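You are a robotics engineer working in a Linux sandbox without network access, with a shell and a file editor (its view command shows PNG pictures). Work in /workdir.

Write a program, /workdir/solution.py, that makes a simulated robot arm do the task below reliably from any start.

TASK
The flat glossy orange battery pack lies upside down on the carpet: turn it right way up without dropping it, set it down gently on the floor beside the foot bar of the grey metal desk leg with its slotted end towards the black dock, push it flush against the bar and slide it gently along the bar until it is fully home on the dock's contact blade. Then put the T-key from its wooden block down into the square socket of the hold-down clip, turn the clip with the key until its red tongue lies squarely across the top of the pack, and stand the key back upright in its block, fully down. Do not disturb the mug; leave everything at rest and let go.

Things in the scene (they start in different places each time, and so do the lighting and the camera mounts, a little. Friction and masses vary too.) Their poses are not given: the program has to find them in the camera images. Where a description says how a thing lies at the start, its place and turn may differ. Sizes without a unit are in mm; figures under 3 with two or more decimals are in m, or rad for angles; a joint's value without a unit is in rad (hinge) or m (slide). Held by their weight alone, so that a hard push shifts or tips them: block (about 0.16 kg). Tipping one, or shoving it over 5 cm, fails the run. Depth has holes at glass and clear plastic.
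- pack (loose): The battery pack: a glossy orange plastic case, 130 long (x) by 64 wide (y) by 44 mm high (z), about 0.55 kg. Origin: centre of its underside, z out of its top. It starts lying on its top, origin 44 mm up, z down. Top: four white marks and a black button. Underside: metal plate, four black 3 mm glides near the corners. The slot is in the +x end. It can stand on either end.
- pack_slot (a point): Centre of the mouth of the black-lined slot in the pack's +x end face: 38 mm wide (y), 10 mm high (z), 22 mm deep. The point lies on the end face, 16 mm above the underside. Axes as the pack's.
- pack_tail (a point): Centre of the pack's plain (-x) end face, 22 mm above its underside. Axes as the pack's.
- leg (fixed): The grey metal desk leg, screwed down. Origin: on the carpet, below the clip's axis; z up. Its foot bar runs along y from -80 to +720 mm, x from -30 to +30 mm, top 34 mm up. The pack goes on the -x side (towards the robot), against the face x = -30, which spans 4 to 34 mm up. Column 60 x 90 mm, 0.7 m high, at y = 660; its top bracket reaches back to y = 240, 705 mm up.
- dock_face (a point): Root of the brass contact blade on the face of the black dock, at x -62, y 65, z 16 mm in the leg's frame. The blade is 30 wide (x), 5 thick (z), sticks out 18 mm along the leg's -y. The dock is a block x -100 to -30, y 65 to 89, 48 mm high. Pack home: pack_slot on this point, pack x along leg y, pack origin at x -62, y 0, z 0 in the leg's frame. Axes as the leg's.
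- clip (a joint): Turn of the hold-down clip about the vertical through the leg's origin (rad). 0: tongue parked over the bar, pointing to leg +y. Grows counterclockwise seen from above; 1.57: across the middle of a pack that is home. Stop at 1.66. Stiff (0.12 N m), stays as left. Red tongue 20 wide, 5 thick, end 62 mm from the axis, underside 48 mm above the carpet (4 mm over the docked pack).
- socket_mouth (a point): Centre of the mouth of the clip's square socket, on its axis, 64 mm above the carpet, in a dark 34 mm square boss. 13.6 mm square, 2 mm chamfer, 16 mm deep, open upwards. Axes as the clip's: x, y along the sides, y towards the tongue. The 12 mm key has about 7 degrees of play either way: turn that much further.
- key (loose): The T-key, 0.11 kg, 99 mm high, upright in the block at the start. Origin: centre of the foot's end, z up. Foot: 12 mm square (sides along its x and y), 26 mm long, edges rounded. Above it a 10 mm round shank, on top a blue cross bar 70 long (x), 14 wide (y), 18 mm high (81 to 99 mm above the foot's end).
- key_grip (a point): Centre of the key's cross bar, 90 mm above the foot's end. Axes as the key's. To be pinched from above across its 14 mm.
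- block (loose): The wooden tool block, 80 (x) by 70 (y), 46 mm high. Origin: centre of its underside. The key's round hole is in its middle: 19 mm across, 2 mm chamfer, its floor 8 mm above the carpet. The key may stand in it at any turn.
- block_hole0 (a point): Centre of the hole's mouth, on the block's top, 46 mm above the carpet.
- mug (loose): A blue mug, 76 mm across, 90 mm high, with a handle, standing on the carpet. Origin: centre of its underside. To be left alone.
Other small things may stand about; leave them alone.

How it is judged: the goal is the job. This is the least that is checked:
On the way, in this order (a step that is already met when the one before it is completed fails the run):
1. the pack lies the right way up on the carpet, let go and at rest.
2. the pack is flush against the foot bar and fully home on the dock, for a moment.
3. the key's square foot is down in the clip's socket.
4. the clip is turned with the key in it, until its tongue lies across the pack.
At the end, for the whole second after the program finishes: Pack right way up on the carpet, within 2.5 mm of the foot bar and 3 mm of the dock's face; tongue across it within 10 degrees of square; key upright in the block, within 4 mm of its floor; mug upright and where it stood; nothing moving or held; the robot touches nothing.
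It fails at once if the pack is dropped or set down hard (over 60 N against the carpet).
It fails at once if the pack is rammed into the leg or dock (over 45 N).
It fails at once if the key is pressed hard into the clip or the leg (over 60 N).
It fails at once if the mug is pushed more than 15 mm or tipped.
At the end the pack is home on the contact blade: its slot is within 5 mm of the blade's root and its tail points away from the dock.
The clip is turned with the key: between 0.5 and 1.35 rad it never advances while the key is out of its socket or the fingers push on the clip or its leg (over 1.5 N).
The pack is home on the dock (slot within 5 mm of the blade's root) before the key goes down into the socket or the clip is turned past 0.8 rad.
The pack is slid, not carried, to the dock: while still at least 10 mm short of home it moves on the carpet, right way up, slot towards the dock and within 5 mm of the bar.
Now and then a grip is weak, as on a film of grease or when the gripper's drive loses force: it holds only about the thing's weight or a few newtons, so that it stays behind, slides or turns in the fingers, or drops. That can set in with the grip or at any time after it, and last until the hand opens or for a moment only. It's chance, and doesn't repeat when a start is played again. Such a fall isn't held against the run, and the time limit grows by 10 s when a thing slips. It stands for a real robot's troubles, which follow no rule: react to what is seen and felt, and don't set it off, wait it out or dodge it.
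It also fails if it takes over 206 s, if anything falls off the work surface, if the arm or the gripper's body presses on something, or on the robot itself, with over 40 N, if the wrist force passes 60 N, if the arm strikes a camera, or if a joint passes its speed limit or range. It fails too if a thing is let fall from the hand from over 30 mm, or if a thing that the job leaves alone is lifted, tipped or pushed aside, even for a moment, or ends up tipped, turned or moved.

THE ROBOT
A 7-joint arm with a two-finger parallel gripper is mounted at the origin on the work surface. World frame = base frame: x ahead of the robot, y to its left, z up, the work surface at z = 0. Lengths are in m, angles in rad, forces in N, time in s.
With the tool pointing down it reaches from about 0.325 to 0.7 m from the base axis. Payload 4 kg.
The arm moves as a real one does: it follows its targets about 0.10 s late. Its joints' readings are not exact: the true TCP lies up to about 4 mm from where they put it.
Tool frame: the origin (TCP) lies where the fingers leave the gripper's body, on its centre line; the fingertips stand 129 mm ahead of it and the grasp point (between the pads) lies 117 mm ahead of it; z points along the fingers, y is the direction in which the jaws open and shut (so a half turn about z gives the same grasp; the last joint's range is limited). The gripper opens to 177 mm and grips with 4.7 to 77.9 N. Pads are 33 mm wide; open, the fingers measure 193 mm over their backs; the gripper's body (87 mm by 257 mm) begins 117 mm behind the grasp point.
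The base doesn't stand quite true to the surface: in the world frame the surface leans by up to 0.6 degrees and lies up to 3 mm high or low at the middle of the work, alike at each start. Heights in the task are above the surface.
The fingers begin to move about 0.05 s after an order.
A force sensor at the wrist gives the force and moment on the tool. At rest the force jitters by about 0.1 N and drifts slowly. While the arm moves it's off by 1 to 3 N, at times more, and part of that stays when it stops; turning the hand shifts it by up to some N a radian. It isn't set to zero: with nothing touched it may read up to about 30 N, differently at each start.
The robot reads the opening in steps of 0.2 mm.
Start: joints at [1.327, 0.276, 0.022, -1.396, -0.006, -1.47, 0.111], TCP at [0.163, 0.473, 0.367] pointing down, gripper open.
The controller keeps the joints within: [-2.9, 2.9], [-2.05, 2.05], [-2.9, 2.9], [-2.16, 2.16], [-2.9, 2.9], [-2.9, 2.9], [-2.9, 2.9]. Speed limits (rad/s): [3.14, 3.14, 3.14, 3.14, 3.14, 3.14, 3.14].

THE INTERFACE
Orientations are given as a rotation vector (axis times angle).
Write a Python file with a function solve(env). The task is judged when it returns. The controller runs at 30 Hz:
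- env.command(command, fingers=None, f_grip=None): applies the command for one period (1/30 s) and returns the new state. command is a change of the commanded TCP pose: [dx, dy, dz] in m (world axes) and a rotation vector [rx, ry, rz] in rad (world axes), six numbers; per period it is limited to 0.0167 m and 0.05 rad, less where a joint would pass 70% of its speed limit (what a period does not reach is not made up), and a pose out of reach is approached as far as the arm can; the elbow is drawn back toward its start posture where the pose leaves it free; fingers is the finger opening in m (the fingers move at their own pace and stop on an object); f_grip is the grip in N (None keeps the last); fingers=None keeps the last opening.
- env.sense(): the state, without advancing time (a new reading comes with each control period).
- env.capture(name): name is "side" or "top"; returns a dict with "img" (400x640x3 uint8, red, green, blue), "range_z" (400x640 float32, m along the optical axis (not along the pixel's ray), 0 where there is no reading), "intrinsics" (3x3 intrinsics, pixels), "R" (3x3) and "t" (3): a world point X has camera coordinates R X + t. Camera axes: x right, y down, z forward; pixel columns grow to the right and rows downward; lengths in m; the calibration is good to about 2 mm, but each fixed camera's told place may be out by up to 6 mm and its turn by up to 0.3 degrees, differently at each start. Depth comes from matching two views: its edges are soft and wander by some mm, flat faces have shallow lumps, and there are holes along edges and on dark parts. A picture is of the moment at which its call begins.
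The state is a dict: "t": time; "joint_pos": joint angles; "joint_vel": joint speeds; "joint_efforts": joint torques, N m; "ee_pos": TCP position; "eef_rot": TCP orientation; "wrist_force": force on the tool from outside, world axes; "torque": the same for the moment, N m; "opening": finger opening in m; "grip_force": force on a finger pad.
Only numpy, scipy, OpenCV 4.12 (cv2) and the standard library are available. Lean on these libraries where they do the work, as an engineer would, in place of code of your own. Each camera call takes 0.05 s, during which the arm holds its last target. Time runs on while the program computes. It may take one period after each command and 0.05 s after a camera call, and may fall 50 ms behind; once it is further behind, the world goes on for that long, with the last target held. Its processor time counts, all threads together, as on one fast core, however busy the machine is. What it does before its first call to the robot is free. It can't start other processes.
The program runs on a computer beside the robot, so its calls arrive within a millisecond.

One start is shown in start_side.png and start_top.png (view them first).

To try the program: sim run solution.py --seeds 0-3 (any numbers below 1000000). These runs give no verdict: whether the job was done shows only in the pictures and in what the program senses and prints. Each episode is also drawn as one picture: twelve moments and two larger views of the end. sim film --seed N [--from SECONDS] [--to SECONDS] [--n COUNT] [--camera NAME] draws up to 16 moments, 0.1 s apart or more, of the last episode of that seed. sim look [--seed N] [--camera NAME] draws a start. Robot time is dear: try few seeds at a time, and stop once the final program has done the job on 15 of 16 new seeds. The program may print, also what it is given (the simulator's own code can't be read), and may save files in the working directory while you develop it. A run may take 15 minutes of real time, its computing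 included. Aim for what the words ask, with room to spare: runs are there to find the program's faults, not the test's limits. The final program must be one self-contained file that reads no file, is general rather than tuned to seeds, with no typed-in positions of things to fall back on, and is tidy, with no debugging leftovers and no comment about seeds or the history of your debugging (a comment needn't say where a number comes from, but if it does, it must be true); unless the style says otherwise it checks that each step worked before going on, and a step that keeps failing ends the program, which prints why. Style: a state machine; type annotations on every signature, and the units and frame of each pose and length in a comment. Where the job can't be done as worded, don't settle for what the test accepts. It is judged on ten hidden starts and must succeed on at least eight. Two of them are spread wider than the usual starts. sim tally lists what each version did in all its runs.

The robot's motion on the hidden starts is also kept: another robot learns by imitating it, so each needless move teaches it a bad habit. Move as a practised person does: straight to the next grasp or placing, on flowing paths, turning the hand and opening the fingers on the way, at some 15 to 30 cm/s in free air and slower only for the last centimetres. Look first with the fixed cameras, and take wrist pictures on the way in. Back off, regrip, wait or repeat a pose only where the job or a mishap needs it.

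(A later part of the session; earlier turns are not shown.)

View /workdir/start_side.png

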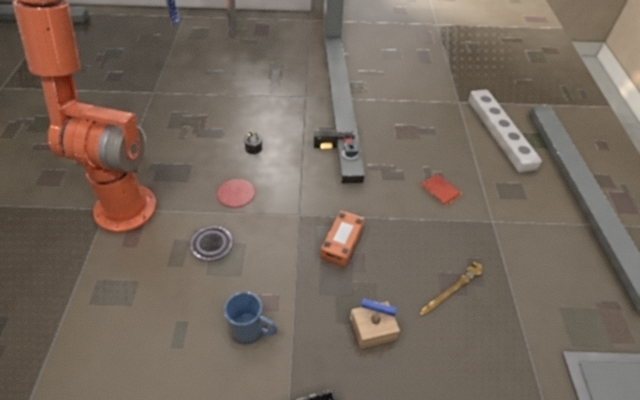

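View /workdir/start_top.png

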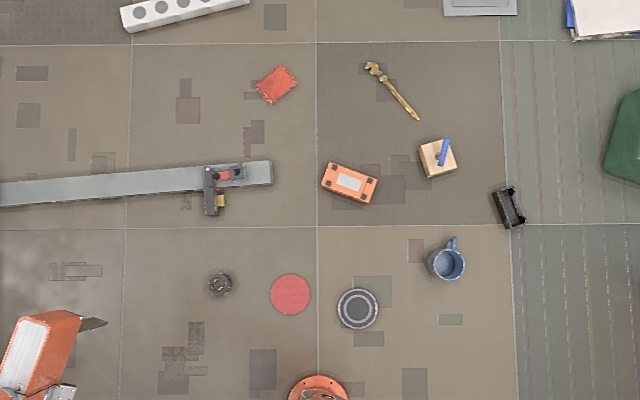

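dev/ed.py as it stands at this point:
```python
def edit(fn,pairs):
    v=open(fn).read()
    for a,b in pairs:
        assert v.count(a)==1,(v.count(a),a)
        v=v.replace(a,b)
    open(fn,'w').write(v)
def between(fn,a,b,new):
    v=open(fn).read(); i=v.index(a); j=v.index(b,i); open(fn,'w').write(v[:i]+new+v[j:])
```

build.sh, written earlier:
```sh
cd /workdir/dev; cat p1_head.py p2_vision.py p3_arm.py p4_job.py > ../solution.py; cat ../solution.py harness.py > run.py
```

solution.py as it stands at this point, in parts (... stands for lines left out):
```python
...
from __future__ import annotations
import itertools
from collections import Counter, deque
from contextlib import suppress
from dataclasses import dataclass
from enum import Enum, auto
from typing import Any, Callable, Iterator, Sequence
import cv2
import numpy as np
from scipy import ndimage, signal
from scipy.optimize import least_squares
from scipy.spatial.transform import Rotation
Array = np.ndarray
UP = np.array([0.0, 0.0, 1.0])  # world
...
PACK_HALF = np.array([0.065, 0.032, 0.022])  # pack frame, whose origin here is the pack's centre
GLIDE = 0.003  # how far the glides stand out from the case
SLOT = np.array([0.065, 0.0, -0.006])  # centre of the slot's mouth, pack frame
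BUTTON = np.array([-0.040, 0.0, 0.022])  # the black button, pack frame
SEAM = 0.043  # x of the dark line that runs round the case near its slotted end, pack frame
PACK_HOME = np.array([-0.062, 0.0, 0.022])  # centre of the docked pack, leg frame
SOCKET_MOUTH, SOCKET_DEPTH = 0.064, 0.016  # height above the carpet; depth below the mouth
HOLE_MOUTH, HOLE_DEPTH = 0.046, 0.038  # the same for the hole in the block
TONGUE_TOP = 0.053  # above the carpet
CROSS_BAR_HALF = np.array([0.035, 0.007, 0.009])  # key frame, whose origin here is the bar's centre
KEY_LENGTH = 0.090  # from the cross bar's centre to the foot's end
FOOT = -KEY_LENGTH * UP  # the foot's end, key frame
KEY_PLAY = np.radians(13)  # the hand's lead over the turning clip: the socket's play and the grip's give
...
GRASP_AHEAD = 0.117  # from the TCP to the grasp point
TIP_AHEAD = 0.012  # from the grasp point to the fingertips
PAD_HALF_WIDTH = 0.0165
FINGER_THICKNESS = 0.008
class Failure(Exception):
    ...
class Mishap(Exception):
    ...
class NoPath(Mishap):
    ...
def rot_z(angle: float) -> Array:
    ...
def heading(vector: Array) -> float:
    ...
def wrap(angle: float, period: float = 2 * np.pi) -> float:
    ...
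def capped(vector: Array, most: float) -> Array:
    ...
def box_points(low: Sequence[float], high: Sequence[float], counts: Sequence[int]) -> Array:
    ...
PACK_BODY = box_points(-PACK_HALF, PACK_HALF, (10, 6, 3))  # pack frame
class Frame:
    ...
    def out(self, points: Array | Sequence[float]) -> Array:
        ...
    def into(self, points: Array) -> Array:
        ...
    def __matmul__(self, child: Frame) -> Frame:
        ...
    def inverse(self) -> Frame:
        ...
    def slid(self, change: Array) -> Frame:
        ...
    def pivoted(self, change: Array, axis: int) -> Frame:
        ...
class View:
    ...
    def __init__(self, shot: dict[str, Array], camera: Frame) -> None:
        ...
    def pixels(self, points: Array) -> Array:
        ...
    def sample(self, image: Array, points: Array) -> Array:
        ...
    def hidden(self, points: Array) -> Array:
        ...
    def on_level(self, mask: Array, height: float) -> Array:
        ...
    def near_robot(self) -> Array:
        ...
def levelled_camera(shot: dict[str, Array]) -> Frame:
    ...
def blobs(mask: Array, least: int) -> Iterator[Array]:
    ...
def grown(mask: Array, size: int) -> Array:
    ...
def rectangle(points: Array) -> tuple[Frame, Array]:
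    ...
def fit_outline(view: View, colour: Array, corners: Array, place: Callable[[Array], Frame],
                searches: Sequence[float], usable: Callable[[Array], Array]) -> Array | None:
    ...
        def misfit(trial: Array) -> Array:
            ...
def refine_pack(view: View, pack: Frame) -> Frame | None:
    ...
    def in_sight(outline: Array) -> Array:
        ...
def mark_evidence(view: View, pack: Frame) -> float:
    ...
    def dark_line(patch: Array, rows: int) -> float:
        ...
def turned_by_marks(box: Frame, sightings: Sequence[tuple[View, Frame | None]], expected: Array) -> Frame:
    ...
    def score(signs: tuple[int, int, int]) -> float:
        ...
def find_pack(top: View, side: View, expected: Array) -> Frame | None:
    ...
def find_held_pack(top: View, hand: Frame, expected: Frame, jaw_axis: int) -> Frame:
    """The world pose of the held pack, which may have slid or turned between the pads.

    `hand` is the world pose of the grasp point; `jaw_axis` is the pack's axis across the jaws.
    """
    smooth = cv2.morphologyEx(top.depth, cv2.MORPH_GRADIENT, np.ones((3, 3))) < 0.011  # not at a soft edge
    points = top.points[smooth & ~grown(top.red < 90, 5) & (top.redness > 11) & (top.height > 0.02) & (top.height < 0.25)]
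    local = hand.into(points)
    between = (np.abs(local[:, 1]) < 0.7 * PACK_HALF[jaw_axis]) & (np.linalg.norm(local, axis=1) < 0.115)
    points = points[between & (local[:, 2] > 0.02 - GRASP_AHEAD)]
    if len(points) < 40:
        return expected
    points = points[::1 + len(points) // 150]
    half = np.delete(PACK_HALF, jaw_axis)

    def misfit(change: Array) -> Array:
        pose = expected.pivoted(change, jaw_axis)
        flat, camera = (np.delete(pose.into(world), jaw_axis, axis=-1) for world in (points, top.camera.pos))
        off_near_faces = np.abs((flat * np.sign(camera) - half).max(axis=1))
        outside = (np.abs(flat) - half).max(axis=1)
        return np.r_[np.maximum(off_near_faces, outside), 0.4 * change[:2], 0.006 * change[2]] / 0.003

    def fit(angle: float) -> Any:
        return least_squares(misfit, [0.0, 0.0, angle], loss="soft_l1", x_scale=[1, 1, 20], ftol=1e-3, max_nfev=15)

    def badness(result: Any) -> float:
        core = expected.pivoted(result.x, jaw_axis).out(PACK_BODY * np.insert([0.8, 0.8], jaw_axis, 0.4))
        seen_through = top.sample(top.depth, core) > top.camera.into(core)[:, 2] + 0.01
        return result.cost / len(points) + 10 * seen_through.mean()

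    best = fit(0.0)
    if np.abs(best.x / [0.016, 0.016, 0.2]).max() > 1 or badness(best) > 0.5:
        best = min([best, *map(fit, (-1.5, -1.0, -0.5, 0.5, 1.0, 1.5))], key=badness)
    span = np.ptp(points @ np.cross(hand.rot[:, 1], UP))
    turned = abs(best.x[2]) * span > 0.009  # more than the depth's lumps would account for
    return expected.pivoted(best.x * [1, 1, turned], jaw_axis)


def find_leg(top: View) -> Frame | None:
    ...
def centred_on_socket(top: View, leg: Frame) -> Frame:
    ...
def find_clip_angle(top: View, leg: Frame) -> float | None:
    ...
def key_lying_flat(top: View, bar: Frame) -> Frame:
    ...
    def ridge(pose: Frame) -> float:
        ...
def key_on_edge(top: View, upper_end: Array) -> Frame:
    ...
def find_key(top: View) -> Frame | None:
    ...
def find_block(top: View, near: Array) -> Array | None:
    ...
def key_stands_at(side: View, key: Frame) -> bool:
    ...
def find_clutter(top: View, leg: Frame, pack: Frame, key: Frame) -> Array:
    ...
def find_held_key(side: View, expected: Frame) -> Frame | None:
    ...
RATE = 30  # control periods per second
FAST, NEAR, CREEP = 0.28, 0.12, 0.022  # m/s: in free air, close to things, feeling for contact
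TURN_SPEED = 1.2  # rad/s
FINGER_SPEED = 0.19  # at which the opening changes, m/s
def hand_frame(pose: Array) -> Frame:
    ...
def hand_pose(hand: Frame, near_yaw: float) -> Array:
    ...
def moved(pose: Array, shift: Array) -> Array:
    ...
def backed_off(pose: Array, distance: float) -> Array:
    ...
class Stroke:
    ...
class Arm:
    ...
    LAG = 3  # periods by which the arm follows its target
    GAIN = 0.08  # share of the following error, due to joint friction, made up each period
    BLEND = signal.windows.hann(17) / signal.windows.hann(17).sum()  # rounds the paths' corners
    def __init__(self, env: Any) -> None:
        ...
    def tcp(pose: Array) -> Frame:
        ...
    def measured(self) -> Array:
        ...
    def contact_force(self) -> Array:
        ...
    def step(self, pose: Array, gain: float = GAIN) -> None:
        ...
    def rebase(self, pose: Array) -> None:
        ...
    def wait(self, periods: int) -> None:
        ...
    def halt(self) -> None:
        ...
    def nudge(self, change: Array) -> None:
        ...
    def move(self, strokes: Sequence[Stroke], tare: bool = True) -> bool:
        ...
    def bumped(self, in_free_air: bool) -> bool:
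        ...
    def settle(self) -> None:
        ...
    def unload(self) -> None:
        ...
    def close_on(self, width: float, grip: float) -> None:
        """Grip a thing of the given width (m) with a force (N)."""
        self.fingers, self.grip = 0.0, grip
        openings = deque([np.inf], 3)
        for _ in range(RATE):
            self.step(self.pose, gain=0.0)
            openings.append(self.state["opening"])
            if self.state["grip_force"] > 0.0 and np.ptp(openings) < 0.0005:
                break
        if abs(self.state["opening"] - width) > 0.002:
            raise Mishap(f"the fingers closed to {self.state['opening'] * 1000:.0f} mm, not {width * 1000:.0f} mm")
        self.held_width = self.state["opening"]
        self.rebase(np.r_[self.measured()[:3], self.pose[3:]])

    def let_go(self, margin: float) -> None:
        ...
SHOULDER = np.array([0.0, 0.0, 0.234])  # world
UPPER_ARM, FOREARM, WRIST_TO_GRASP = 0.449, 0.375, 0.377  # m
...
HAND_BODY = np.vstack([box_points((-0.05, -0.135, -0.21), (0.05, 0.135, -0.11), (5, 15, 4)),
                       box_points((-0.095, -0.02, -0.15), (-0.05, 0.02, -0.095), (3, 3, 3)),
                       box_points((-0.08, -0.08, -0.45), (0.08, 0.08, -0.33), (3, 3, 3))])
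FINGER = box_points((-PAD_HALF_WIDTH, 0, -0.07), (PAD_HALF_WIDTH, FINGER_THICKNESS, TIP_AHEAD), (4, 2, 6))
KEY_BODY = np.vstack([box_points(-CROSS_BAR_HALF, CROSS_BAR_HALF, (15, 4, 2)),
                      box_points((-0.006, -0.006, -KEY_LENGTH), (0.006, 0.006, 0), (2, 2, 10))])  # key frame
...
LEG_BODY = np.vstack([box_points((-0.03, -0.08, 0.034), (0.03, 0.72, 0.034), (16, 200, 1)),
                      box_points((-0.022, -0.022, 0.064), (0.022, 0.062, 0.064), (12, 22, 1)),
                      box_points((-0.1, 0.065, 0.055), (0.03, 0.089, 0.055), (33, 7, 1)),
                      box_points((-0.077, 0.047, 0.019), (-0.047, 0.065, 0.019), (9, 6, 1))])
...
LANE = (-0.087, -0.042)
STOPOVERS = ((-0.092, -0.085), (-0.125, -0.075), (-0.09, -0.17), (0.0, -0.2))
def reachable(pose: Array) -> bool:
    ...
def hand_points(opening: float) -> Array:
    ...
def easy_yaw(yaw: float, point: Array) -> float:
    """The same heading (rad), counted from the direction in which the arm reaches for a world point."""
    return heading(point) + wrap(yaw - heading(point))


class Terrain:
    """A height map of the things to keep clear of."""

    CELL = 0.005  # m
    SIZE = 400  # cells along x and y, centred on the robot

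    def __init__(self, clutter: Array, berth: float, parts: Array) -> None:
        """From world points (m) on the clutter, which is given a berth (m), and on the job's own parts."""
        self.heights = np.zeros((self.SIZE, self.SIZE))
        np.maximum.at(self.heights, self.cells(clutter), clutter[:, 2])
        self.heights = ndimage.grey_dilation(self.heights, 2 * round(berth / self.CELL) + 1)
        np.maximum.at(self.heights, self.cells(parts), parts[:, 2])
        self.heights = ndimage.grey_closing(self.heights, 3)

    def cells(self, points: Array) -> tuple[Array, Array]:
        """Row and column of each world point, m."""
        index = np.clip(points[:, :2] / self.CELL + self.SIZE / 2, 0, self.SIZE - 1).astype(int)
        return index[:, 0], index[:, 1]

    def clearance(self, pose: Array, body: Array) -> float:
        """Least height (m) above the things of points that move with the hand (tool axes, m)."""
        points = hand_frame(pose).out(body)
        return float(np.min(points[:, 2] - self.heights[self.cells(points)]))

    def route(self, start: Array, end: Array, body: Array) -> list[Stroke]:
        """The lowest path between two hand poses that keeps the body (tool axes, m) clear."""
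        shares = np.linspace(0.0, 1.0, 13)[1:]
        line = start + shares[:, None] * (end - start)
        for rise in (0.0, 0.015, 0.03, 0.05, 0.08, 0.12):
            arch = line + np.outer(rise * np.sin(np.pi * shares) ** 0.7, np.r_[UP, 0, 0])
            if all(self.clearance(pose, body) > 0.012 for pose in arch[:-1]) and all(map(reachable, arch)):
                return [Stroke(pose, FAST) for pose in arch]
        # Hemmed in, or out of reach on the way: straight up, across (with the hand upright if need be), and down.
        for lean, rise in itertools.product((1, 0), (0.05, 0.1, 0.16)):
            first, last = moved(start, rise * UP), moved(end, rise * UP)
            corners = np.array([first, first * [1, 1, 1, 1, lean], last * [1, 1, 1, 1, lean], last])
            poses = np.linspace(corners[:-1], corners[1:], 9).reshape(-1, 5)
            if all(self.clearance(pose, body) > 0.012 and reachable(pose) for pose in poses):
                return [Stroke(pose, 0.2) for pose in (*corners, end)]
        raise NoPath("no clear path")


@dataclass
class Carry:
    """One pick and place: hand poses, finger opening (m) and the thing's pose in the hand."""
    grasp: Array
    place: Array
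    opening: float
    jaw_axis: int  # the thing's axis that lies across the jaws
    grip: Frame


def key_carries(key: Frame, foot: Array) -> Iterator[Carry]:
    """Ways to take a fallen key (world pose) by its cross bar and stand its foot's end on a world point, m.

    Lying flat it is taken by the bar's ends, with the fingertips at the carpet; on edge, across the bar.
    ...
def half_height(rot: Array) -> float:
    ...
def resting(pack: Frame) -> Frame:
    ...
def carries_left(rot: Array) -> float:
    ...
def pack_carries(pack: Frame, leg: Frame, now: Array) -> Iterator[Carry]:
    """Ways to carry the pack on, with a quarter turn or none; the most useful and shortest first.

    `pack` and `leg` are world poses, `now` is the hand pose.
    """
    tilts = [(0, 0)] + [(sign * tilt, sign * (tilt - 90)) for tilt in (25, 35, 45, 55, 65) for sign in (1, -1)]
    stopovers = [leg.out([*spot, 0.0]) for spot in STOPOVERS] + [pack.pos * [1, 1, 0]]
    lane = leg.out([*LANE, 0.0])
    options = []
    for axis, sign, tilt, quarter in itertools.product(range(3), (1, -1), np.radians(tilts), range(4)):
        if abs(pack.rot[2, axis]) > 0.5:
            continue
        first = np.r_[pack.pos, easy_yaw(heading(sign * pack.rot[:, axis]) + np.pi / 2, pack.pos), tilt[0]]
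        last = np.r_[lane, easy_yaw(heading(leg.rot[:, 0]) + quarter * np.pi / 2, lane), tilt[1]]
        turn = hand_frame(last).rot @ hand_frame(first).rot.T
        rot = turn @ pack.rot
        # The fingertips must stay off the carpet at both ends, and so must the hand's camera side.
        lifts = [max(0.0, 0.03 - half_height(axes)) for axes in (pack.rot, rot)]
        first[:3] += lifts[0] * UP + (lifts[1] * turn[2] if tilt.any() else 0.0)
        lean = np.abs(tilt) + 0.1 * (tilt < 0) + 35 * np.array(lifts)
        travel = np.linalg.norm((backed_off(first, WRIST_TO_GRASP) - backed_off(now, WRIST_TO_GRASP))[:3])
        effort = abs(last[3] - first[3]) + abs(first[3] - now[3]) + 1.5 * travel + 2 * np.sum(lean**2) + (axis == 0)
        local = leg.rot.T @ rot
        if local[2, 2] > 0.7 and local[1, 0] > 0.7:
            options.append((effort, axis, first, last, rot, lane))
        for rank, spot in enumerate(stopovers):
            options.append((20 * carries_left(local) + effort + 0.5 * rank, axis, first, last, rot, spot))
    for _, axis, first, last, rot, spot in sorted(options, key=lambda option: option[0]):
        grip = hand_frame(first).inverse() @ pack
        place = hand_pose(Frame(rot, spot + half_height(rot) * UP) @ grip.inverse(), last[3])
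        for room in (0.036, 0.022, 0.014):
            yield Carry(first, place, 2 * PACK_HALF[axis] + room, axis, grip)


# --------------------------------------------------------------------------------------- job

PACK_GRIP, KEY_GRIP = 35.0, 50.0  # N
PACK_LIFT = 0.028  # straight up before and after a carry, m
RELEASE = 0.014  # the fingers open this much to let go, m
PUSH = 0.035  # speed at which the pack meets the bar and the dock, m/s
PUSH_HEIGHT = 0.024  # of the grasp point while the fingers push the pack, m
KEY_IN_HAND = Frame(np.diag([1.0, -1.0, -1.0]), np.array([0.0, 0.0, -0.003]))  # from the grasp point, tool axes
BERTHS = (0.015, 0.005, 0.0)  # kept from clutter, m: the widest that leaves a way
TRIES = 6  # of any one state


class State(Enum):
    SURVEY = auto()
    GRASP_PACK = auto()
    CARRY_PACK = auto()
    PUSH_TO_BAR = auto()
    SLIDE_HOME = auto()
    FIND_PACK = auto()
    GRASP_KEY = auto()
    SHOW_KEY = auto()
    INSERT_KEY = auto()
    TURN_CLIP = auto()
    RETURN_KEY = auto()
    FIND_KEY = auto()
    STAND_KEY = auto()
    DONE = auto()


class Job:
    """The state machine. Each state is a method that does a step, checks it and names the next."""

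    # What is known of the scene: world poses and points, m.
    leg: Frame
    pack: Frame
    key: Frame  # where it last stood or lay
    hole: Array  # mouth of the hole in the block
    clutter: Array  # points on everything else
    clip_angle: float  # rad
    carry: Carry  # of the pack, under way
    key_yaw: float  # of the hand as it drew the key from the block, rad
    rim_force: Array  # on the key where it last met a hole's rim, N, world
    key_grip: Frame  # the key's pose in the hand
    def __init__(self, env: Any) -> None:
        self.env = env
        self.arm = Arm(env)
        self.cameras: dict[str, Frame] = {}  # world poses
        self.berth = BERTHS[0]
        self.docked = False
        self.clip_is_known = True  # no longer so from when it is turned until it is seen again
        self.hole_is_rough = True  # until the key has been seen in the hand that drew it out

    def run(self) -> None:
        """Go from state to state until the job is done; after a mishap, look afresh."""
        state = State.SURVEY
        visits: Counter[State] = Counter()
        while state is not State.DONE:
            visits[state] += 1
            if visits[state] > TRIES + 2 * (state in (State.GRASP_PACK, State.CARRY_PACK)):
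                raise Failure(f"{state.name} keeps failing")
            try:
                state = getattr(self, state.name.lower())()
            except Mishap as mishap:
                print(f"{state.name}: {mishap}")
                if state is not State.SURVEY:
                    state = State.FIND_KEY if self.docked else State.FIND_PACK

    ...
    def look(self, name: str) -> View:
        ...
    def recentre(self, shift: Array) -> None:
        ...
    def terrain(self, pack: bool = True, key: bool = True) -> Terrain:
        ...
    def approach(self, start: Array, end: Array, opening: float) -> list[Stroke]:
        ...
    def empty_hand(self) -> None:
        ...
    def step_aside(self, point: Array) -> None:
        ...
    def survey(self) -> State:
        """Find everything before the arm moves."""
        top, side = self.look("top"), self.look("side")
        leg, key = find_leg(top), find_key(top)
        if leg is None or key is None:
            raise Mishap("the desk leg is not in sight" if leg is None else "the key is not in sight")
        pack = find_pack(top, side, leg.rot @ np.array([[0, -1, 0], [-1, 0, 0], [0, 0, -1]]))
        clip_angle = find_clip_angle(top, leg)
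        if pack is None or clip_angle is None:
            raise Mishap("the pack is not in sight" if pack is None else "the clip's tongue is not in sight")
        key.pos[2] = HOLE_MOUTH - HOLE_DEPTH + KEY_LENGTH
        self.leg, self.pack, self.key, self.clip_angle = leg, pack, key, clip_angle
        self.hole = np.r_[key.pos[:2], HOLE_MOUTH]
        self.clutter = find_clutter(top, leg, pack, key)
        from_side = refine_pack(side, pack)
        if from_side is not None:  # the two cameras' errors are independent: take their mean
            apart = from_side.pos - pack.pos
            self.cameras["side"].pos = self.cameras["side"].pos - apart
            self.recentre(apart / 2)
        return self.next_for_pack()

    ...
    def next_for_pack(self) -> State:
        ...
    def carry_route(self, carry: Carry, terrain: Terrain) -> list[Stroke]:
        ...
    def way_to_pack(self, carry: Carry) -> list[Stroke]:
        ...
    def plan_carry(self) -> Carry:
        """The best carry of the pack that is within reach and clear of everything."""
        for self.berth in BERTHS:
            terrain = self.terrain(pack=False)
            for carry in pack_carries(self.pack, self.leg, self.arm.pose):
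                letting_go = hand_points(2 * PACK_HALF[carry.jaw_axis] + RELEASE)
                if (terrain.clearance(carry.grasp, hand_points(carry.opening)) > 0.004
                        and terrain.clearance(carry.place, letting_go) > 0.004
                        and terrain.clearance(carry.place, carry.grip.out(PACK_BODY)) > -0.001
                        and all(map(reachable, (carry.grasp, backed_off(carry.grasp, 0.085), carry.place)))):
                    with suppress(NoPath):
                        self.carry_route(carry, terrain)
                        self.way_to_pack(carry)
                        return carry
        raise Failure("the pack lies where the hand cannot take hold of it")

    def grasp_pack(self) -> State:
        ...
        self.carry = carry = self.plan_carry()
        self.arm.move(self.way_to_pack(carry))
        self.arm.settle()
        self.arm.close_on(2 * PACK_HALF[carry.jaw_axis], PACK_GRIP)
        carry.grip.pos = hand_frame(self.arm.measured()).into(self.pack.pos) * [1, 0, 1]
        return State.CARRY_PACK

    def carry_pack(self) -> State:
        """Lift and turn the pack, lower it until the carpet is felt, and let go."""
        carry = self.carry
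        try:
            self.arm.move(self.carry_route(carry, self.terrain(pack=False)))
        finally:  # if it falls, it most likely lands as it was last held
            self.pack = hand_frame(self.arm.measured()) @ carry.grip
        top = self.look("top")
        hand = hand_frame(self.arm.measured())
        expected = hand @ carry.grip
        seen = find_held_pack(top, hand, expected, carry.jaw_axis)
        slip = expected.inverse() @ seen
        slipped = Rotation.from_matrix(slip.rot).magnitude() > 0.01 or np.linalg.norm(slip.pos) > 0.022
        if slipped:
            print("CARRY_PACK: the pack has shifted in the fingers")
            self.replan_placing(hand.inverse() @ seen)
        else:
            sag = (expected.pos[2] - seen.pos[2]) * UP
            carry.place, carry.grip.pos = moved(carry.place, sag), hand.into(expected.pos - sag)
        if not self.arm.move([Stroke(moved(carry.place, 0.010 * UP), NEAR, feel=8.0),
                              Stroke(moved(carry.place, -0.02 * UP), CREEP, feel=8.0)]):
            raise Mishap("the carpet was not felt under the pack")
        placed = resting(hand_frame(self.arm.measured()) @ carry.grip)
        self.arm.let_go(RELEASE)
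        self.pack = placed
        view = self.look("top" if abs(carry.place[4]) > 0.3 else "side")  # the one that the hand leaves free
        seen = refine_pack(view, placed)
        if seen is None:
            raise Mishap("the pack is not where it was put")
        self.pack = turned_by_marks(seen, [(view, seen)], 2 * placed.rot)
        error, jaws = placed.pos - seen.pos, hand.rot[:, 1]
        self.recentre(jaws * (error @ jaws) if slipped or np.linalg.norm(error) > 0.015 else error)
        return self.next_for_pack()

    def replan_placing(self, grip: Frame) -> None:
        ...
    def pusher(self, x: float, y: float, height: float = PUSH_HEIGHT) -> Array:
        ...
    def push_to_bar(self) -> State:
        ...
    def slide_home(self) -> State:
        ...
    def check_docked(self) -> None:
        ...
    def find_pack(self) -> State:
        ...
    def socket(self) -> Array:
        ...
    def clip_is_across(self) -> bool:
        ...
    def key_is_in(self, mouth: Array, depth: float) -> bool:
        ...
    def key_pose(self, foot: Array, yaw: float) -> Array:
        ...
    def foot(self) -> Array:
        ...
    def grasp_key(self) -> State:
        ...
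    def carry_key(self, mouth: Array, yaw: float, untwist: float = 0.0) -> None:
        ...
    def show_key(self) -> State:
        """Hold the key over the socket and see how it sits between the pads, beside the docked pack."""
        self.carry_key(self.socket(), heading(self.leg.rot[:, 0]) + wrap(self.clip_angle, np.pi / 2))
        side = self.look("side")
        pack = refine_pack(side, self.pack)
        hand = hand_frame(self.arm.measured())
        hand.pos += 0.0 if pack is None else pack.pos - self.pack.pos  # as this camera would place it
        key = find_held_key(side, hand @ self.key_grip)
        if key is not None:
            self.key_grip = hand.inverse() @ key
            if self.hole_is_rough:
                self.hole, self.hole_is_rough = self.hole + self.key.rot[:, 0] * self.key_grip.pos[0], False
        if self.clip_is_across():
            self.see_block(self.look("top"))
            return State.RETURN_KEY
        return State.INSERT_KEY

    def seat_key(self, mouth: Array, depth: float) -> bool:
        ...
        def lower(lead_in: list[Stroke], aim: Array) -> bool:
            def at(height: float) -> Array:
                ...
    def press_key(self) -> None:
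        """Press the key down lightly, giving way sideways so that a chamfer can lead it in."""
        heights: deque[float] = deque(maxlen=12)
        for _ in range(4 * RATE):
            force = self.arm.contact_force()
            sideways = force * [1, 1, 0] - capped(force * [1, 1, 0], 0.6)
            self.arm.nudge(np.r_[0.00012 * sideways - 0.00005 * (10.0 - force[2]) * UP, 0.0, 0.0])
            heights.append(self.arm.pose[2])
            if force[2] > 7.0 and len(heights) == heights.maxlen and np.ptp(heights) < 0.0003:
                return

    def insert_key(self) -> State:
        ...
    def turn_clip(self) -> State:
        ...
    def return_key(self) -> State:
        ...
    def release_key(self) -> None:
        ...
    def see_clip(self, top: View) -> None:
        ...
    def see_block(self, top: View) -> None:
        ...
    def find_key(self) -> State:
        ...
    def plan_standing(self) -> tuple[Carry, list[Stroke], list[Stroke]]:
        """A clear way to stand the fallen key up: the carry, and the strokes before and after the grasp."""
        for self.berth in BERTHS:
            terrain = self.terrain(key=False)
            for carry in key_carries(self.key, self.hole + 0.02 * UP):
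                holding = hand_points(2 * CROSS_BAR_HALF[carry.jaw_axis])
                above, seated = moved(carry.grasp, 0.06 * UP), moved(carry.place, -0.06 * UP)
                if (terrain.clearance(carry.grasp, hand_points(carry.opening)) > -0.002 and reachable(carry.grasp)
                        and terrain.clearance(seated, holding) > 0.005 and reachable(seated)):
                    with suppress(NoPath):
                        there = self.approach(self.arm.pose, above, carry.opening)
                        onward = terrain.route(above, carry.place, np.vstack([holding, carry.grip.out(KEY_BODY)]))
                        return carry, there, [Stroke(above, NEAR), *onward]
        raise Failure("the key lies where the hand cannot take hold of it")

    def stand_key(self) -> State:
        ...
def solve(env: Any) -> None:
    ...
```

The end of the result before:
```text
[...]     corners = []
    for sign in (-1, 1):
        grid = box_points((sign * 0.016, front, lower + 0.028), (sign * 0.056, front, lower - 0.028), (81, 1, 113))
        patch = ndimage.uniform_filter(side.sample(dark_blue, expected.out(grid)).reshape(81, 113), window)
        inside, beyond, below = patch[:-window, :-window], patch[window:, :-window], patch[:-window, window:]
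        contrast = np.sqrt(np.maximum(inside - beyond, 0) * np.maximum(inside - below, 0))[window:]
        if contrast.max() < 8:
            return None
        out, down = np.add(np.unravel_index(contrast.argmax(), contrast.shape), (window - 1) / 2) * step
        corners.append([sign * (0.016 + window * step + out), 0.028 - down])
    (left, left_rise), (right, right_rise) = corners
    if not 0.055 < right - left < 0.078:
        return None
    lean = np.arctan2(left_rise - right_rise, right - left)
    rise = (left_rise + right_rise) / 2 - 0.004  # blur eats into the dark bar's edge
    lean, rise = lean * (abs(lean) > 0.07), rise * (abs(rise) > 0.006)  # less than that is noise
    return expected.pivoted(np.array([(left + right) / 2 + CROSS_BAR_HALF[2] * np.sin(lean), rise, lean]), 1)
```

```bash
cd /workdir/dev; grep -n "def carry_pack" p4_job.py; sed -n '/def carry_pack/,/def slide_home/p' p4_job.py; python -m pyflakes ../solution.py 2>&1 | head; awk 'length>120{print FILENAME": "FNR": "length}' p?_*.py
```

```text
194:    def carry_pack(self) -> State:
    def carry_pack(self) -> State:
        """Lift and turn the pack, lower it until the carpet is felt, and let go."""
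        carry = self.carry
        try:
            self.arm.move(self.carry_route(carry, self.terrain(pack=False)))
        finally:  # if it falls, it most likely lands as it was last held
            self.pack = hand_frame(self.arm.measured()) @ carry.grip
        top = self.look("top")
        hand = hand_frame(self.arm.measured())
        expected = hand @ carry.grip
        seen = find_held_pack(top, hand, expected, carry.jaw_axis)
        slip = expected.inverse() @ seen
        slipped = Rotation.from_matrix(slip.rot).magnitude() > 0.01 or np.linalg.norm(slip.pos) > 0.022
        if slipped:
            print("CARRY_PACK: the pack has shifted in the fingers")
            self.replan_placing(hand.inverse() @ seen)
        else:
            sag = (expected.pos[2] - seen.pos[2]) * UP
            carry.place, carry.grip.pos = moved(carry.place, sag), hand.into(expected.pos - sag)
        if not self.arm.move([Stroke(moved(carry.place, 0.010 * UP), NEAR, feel=8.0),
                              Stroke(moved(carry.place, -0.02 * UP), CREEP, feel=8.0)]):
            raise Mishap("the carpet was not felt under the pack")
        placed = resting(hand_frame(self.arm.measured()) @ carry.grip)
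        self.arm.let_go(RELEASE)
        self.pack = placed
        view = self.look("top" if abs(carry.place[4]) > 0.3 else "side")  # the one that the hand leaves free
        seen = refine_pack(view, placed)
        if seen is None:
            raise Mishap("the pack is not where it was put")
        self.pack = turned_by_marks(seen, [(view, seen)], 2 * placed.rot)
        error, jaws = placed.pos - seen.pos, hand.rot[:, 1]
        self.recentre(jaws * (error @ jaws) if slipped or np.linalg.norm(error) > 0.015 else error)
        return self.next_for_pack()

    def replan_placing(self, grip: Frame) -> None:
        """Choose a level way to set down a pack that now has this pose in the hand."""
        carry, terrain = self.carry, self.terrain(pack=False)
        planned = hand_frame(carry.place) @ carry.grip
        places = []
        for quarter in range(4):
            rot = planned.pivoted(np.array([0.0, 0.0, quarter * np.pi / 2]), carry.jaw_axis).rot
            pack = Frame(rot, np.r_[planned.pos[:2], half_height(rot)])
            place = hand_pose(pack @ grip.inverse(), carry.place[3])
            if abs(place[4]) < 1.15 and reachable(place):
                blocked = terrain.clearance(place, hand_points(2 * PACK_HALF[carry.jaw_axis])) < 0.002
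                places.append((10 * blocked + carries_left(self.leg.rot.T @ rot), quarter, place))
        carry.grip = grip
        if places:
            carry.place = min(places)[2]
        above = np.r_[carry.place[:2], max(self.arm.pose[2], carry.place[2] + PACK_LIFT), carry.place[3:]]
        self.arm.move([Stroke(above, NEAR)])

    def pusher(self, x: float, y: float, height: float = PUSH_HEIGHT) -> Array:
        """The upright hand pose, jaws square to the bar, at a point of the leg frame, m."""
        yaw = heading(self.leg.rot[:, 1])
        return np.r_[self.leg.out([x, y, height]), yaw + np.pi * np.round((self.arm.pose[3] - yaw) / np.pi), 0.0]

    def push_to_bar(self) -> State:
        """Push the pack's outer side with the back of the shut fingers until the bar is felt."""
        local = self.leg.inverse() @ self.pack
        start = local.out(PACK_BODY)[:, 0].min() - FINGER_THICKNESS - 0.015
        flush = PACK_HOME[0] - PACK_HALF[1] - FINGER_THICKNESS
        y = local.pos[1]
        strokes = [*self.approach(self.arm.pose, self.pusher(start, y, 0.075), 0.0),
                   Stroke(self.pusher(start, y), NEAR),
                   Stroke(self.pusher(flush - 0.005, y), 0.06, feel=11.0),
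                   Stroke(self.pusher(flush + 0.025, y), PUSH, feel=10.0)]
        if not self.arm.move(strokes):
            raise Mishap("the bar was not felt behind the pack")
        error = self.leg.into(self.arm.measured()[:3])[0] + self.arm.state["opening"] / 2 - flush
        if error < -0.012:
            raise Mishap("the pack stopped short of the bar")
        self.recentre(error * self.leg.rot[:, 0])
        self.pack = self.leg @ Frame(rot_z(np.pi / 2), np.array([PACK_HOME[0], y, PACK_HOME[2]]))
        return State.SLIDE_HOME

    def slide_home(self) -> State:
p2_vision.py: 203: 122
```

```bash
cd /workdir/dev; cat > e99.py <<'E'
from ed import *
edit('p4_job.py',[
("    key_yaw: float  # of the hand as it drew the key from the block, rad\n    rim_force: Array  # on the key where it last met a hole's rim, N, world\n",""),
("        self.berth = BERTHS[0]\n","        self.berth = BERTHS[0]  # kept from clutter on the present errand, m\n        self.key_yaw = 0.0  # of the hand as it drew the key from the block, rad, world\n"),
("TRIES = 6  # of any one state","MOST_VISITS = 8  # to any one state"),
("visits[state] > TRIES + 2 * (state in (State.GRASP_PACK, State.CARRY_PACK)):","visits[state] > MOST_VISITS:"),
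("        for self.berth in BERTHS:\n            terrain = self.terrain(pack=False)","        for berth in BERTHS:\n            self.berth = berth\n            terrain = self.terrain(pack=False)"),
("        for self.berth in BERTHS:\n            terrain = self.terrain(key=False)","        for berth in BERTHS:\n            self.berth = berth\n            terrain = self.terrain(key=False)"),
("        hand.pos += 0.0 if pack is None else pack.pos - self.pack.pos  # as this camera would place it\n",
 "        if pack is not None:  # put the hand where this camera would place it\n            hand.pos += pack.pos - self.pack.pos\n"),
("        else:\n            sag = ","        else:  # the picture gives the pack's height above the carpet better than the joints do\n            sag = "),
("        pack = find_pack(top, side, leg.rot @ np.array([[0, -1, 0], [-1, 0, 0], [0, 0, -1]]))",
 "        upside_down = leg.rot @ np.array([[0, -1, 0], [-1, 0, 0], [0, 0, -1]])  # the pack's axes, world\n        pack = find_pack(top, side, upside_down)"),
("        heights: deque[float] = deque(maxlen=12)\n","        start = self.arm.pose[:2].copy()  # world\n        heights: deque[float] = deque(maxlen=12)\n"),
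("            if force[2] > 7.0 and len(heights) == heights.maxlen and np.ptp(heights) < 0.0003:\n",
 "            at_rest = force[2] > 7.0 and len(heights) == heights.maxlen and np.ptp(heights) < 0.0003\n            if at_rest or np.linalg.norm(self.arm.pose[:2] - start) > 0.008:\n"),
("PACK_GRIP, KEY_GRIP = 35.0, 50.0  # N","PACK_GRIP, KEY_GRIP = 35.0, 50.0  # grip forces, N"),
("    key_grip: Frame  # the key's pose in the hand","    key_grip: Frame  # the held key's pose, from the grasp point, tool axes"),
("    clip_angle: float  # rad","    clip_angle: float  # rad, leg frame"),
("Choose a level way to set down a pack that now has this pose in the hand.","Choose a level way to set down a pack that now has this pose (m, from the grasp point, tool axes)."),
])
edit('p3_arm.py',[("abs(self.state[\"opening\"] - width) > 0.002:","abs(self.state[\"opening\"] - width) > max(0.002, 0.04 * width):"),
('''    """One pick and place: hand poses, finger opening (m) and the thing's pose in the hand."""
    grasp: Array
    place: Array
    opening: float
    jaw_axis: int  # the thing's axis that lies across the jaws
    grip: Frame
''','''    """One pick and place."""
    grasp: Array  # hand pose
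    place: Array  # hand pose
    opening: float  # of the fingers on the way in, m
    jaw_axis: int  # the thing's axis that lies across the jaws
    grip: Frame  # the thing's pose; m, from the grasp point, tool axes
''')])
edit('p2_vision.py',[("    points = top.points[smooth & ~grown(top.red < 90, 5) & (top.redness > 11) & (top.height > 0.02) & (top.height < 0.25)]\n",
"    orange = (top.redness > 11) & ~grown(top.red < 90, 5)\n    points = top.points[smooth & orange & (top.height > 0.02) & (top.height < 0.25)]\n")])
E
python e99.py; sh build.sh; python -m pyflakes --version; python - <<'E'
import ast,re
s=open('/workdir/solution.py').read(); t=ast.parse(s)
names=[]
for n in ast.walk(t):
    if isinstance(n,(ast.FunctionDef,ast.ClassDef)): names.append(n.name)
    if isinstance(n,ast.FunctionDef):
        if n.returns is None or any(a.annotation is None and a.arg!='self' for a in n.args.args): print('unannot',n.name)
    if isinstance(n,ast.alias): names.append(n.asname or n.name)
    if isinstance(n,ast.Name) and isinstance(n.ctx,ast.Store): names.append(n.id)
    if isinstance(n,ast.Attribute) and isinstance(n.ctx,ast.Store): names.append(n.attr)
print([n for n in set(names) if len(re.findall(r'\b'+n+r'\b',s))<2])
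print(max(map(len,s.split('\n'))), len(s.split('\n')))
E
cd /workdir; sim run dev/run.py --seeds 30-33 | grep -v drawn
```

```text
4.1.0 Python 3.13.15 on Linux
['__matmul__', 'show_key', 'carry_pack', 'insert_key', 'grasp_key', 'push_to_bar', 'annotations', 'survey', 'return_key', 'grasp_pack', 'slide_home', 'turn_clip', 'solve', 'stand_key']
120 1412
seed 30: ran (37.6 s, 0.2 s of it while the program computed)
  peaks (forces smoothed over 0.04 s; joint_speed as a share of its limit): {'wrist_N': 19.55, 'joint_speed': 0.59}
  printed:
    id 303194 | survey@0.0 clip=2.0 rc[2.5,0.5] | grasp_pack@0.2 plan[107,45,92,-45][-92.0,-93.0] | carry_pack@4.5 held[-0.0,0.1,-1.8],0.0d rc[0.9,-3.0] | grasp_pack@8.0 plan[91,55,92,-35][-87.0,-42.0] | carry_pack@10.6 held[-0.0,0.0,2.6],0.0d rc[2.2,0.8] | push_to_bar@14.4 rc[0.7,0.0] | slide_home@17.1 rc[0.0,-0.2] | grasp_key@20.2 pack[-0.3,-1.0],0.2d | show_key@23.8 pack[-0.5,0.2],-0.5d key[-2.5,-0.0,0.0],-0.0d | insert_key@26.8 seat[0.3,-0.3,-14.4] F[-0.4,-0.1,8.4] | turn_clip@28.3 free0.0 tzmin-0.06 Fmax11 | return_key@30.2 clip=89.0 seat[0.1,-0.2,-38.2] F[0.4,0.8,9.0] | DONE
seed 31: ran (37.63 s, 0.3 s of it while the program computed)
  peaks (forces smoothed over 0.04 s; joint_speed as a share of its limit): {'wrist_N': 17.2, 'joint_speed': 0.55}
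  printed:
    id 635447 | survey@0.0 clip=12.0 rc[-7.4,-3.7] | grasp_pack@0.2 plan[69,35,89,-55][-92.0,-93.0] | carry_pack@4.5 held[0.0,0.0,1.2],0.0d rc[-0.6,-1.1] | grasp_pack@7.9 plan[89,55,89,-35][-87.0,-42.0] | carry_pack@10.7 held[0.0,0.0,3.3],0.0d rc[0.7,-0.2] | push_to_bar@14.5 rc[0.9,-0.0] | slide_home@17.1 rc[-0.0,-0.4] | grasp_key@20.2 pack[0.4,-2.0],0.4d | show_key@23.6 pack[-1.1,-3.5],0.7d key[-4.0,-0.0,-0.0],0.0d | insert_key@26.8 seat[-0.8,-0.1,-14.2] F[-4.4,-2.1,9.4] | turn_clip@28.2 free11.3 tzmin-0.41 Fmax17 | return_key@30.0 clip=90.0 seat[0.2,0.0,-38.2] F[1.0,0.9,11.6] | DONE
seed 32: ran (43.63 s, 0.22 s of it while the program computed)
  peaks (forces smoothed over 0.04 s; joint_speed as a share of its limit): {'wrist_N': 18.66, 'joint_speed': 0.64}
  printed:
    SHOW_KEY: the grip was lost
    id 234514 | survey@0.0 clip=9.0 rc[1.2,-3.8] | grasp_pack@0.2 plan[80,35,87,-55][-92.0,-93.0] | carry_pack@4.0 held[0.7,10.9,-6.9],0.0d rc[1.3,-8.1] | grasp_pack@7.3 plan[86,55,87,-35][-87.0,-42.0] | carry_pack@10.2 held[0.0,0.0,2.3],0.0d rc[0.7,0.7] | push_to_bar@14.0 rc[0.8,-0.0] | slide_home@16.6 rc[-0.0,-0.1] | grasp_key@19.8 pack[-0.5,-1.1],0.1d | show_key@23.4 | find_key@23.9 | grasp_key@26.9 | show_key@29.8 pack[0.3,0.4],0.3d key[-3.2,0.0,0.0],-0.0d | insert_key@32.8 seat[-0.0,0.1,-15.7] F[-0.6,1.0,7.5] | turn_clip@34.3 free13.7 tzmin-0.24 Fmax13 | return_key@36.2 clip=89.7 seat[0.3,-0.1,-39.5] F[-0.9,1.5,10.9] | DONE
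seed 33: ran (37.58 s, 0.24 s of it while the program computed)
  peaks (forces smoothed over 0.04 s; joint_speed as a share of its limit): {'wrist_N': 16.16, 'joint_speed': 0.62}
  printed:
    id 369406 | survey@0.0 clip=4.2 rc[-0.1,-1.0] | grasp_pack@0.2 plan[93,45,86,-45][-92.0,-93.0] | carry_pack@4.5 held[-0.0,-0.0,-0.5],0.0d rc[2.2,-2.7] | grasp_pack@7.8 plan[85,55,86,-35][-87.0,-42.0] | carry_pack@10.5 held[-0.0,-0.0,2.6],0.0d rc[-0.8,-0.1] | push_to_bar@14.3 rc[0.9,-0.1] | slide_home@16.9 rc[-0.0,-0.4] | grasp_key@20.0 pack[-0.2,-1.5],0.2d | show_key@23.5 pack[-0.8,-2.0],-0.6d key[-1.0,0.0,-0.0],0.0d | insert_key@26.7 seat[-0.1,-0.0,-14.3] F[-0.3,-0.3,7.7] | turn_clip@28.1 free15.8 tzmin-0.17 Fmax12 | return_key@30.1 clip=90.0 seat[0.1,-0.3,-38.2] F[0.0,0.8,8.9] | DONE
4 run
```

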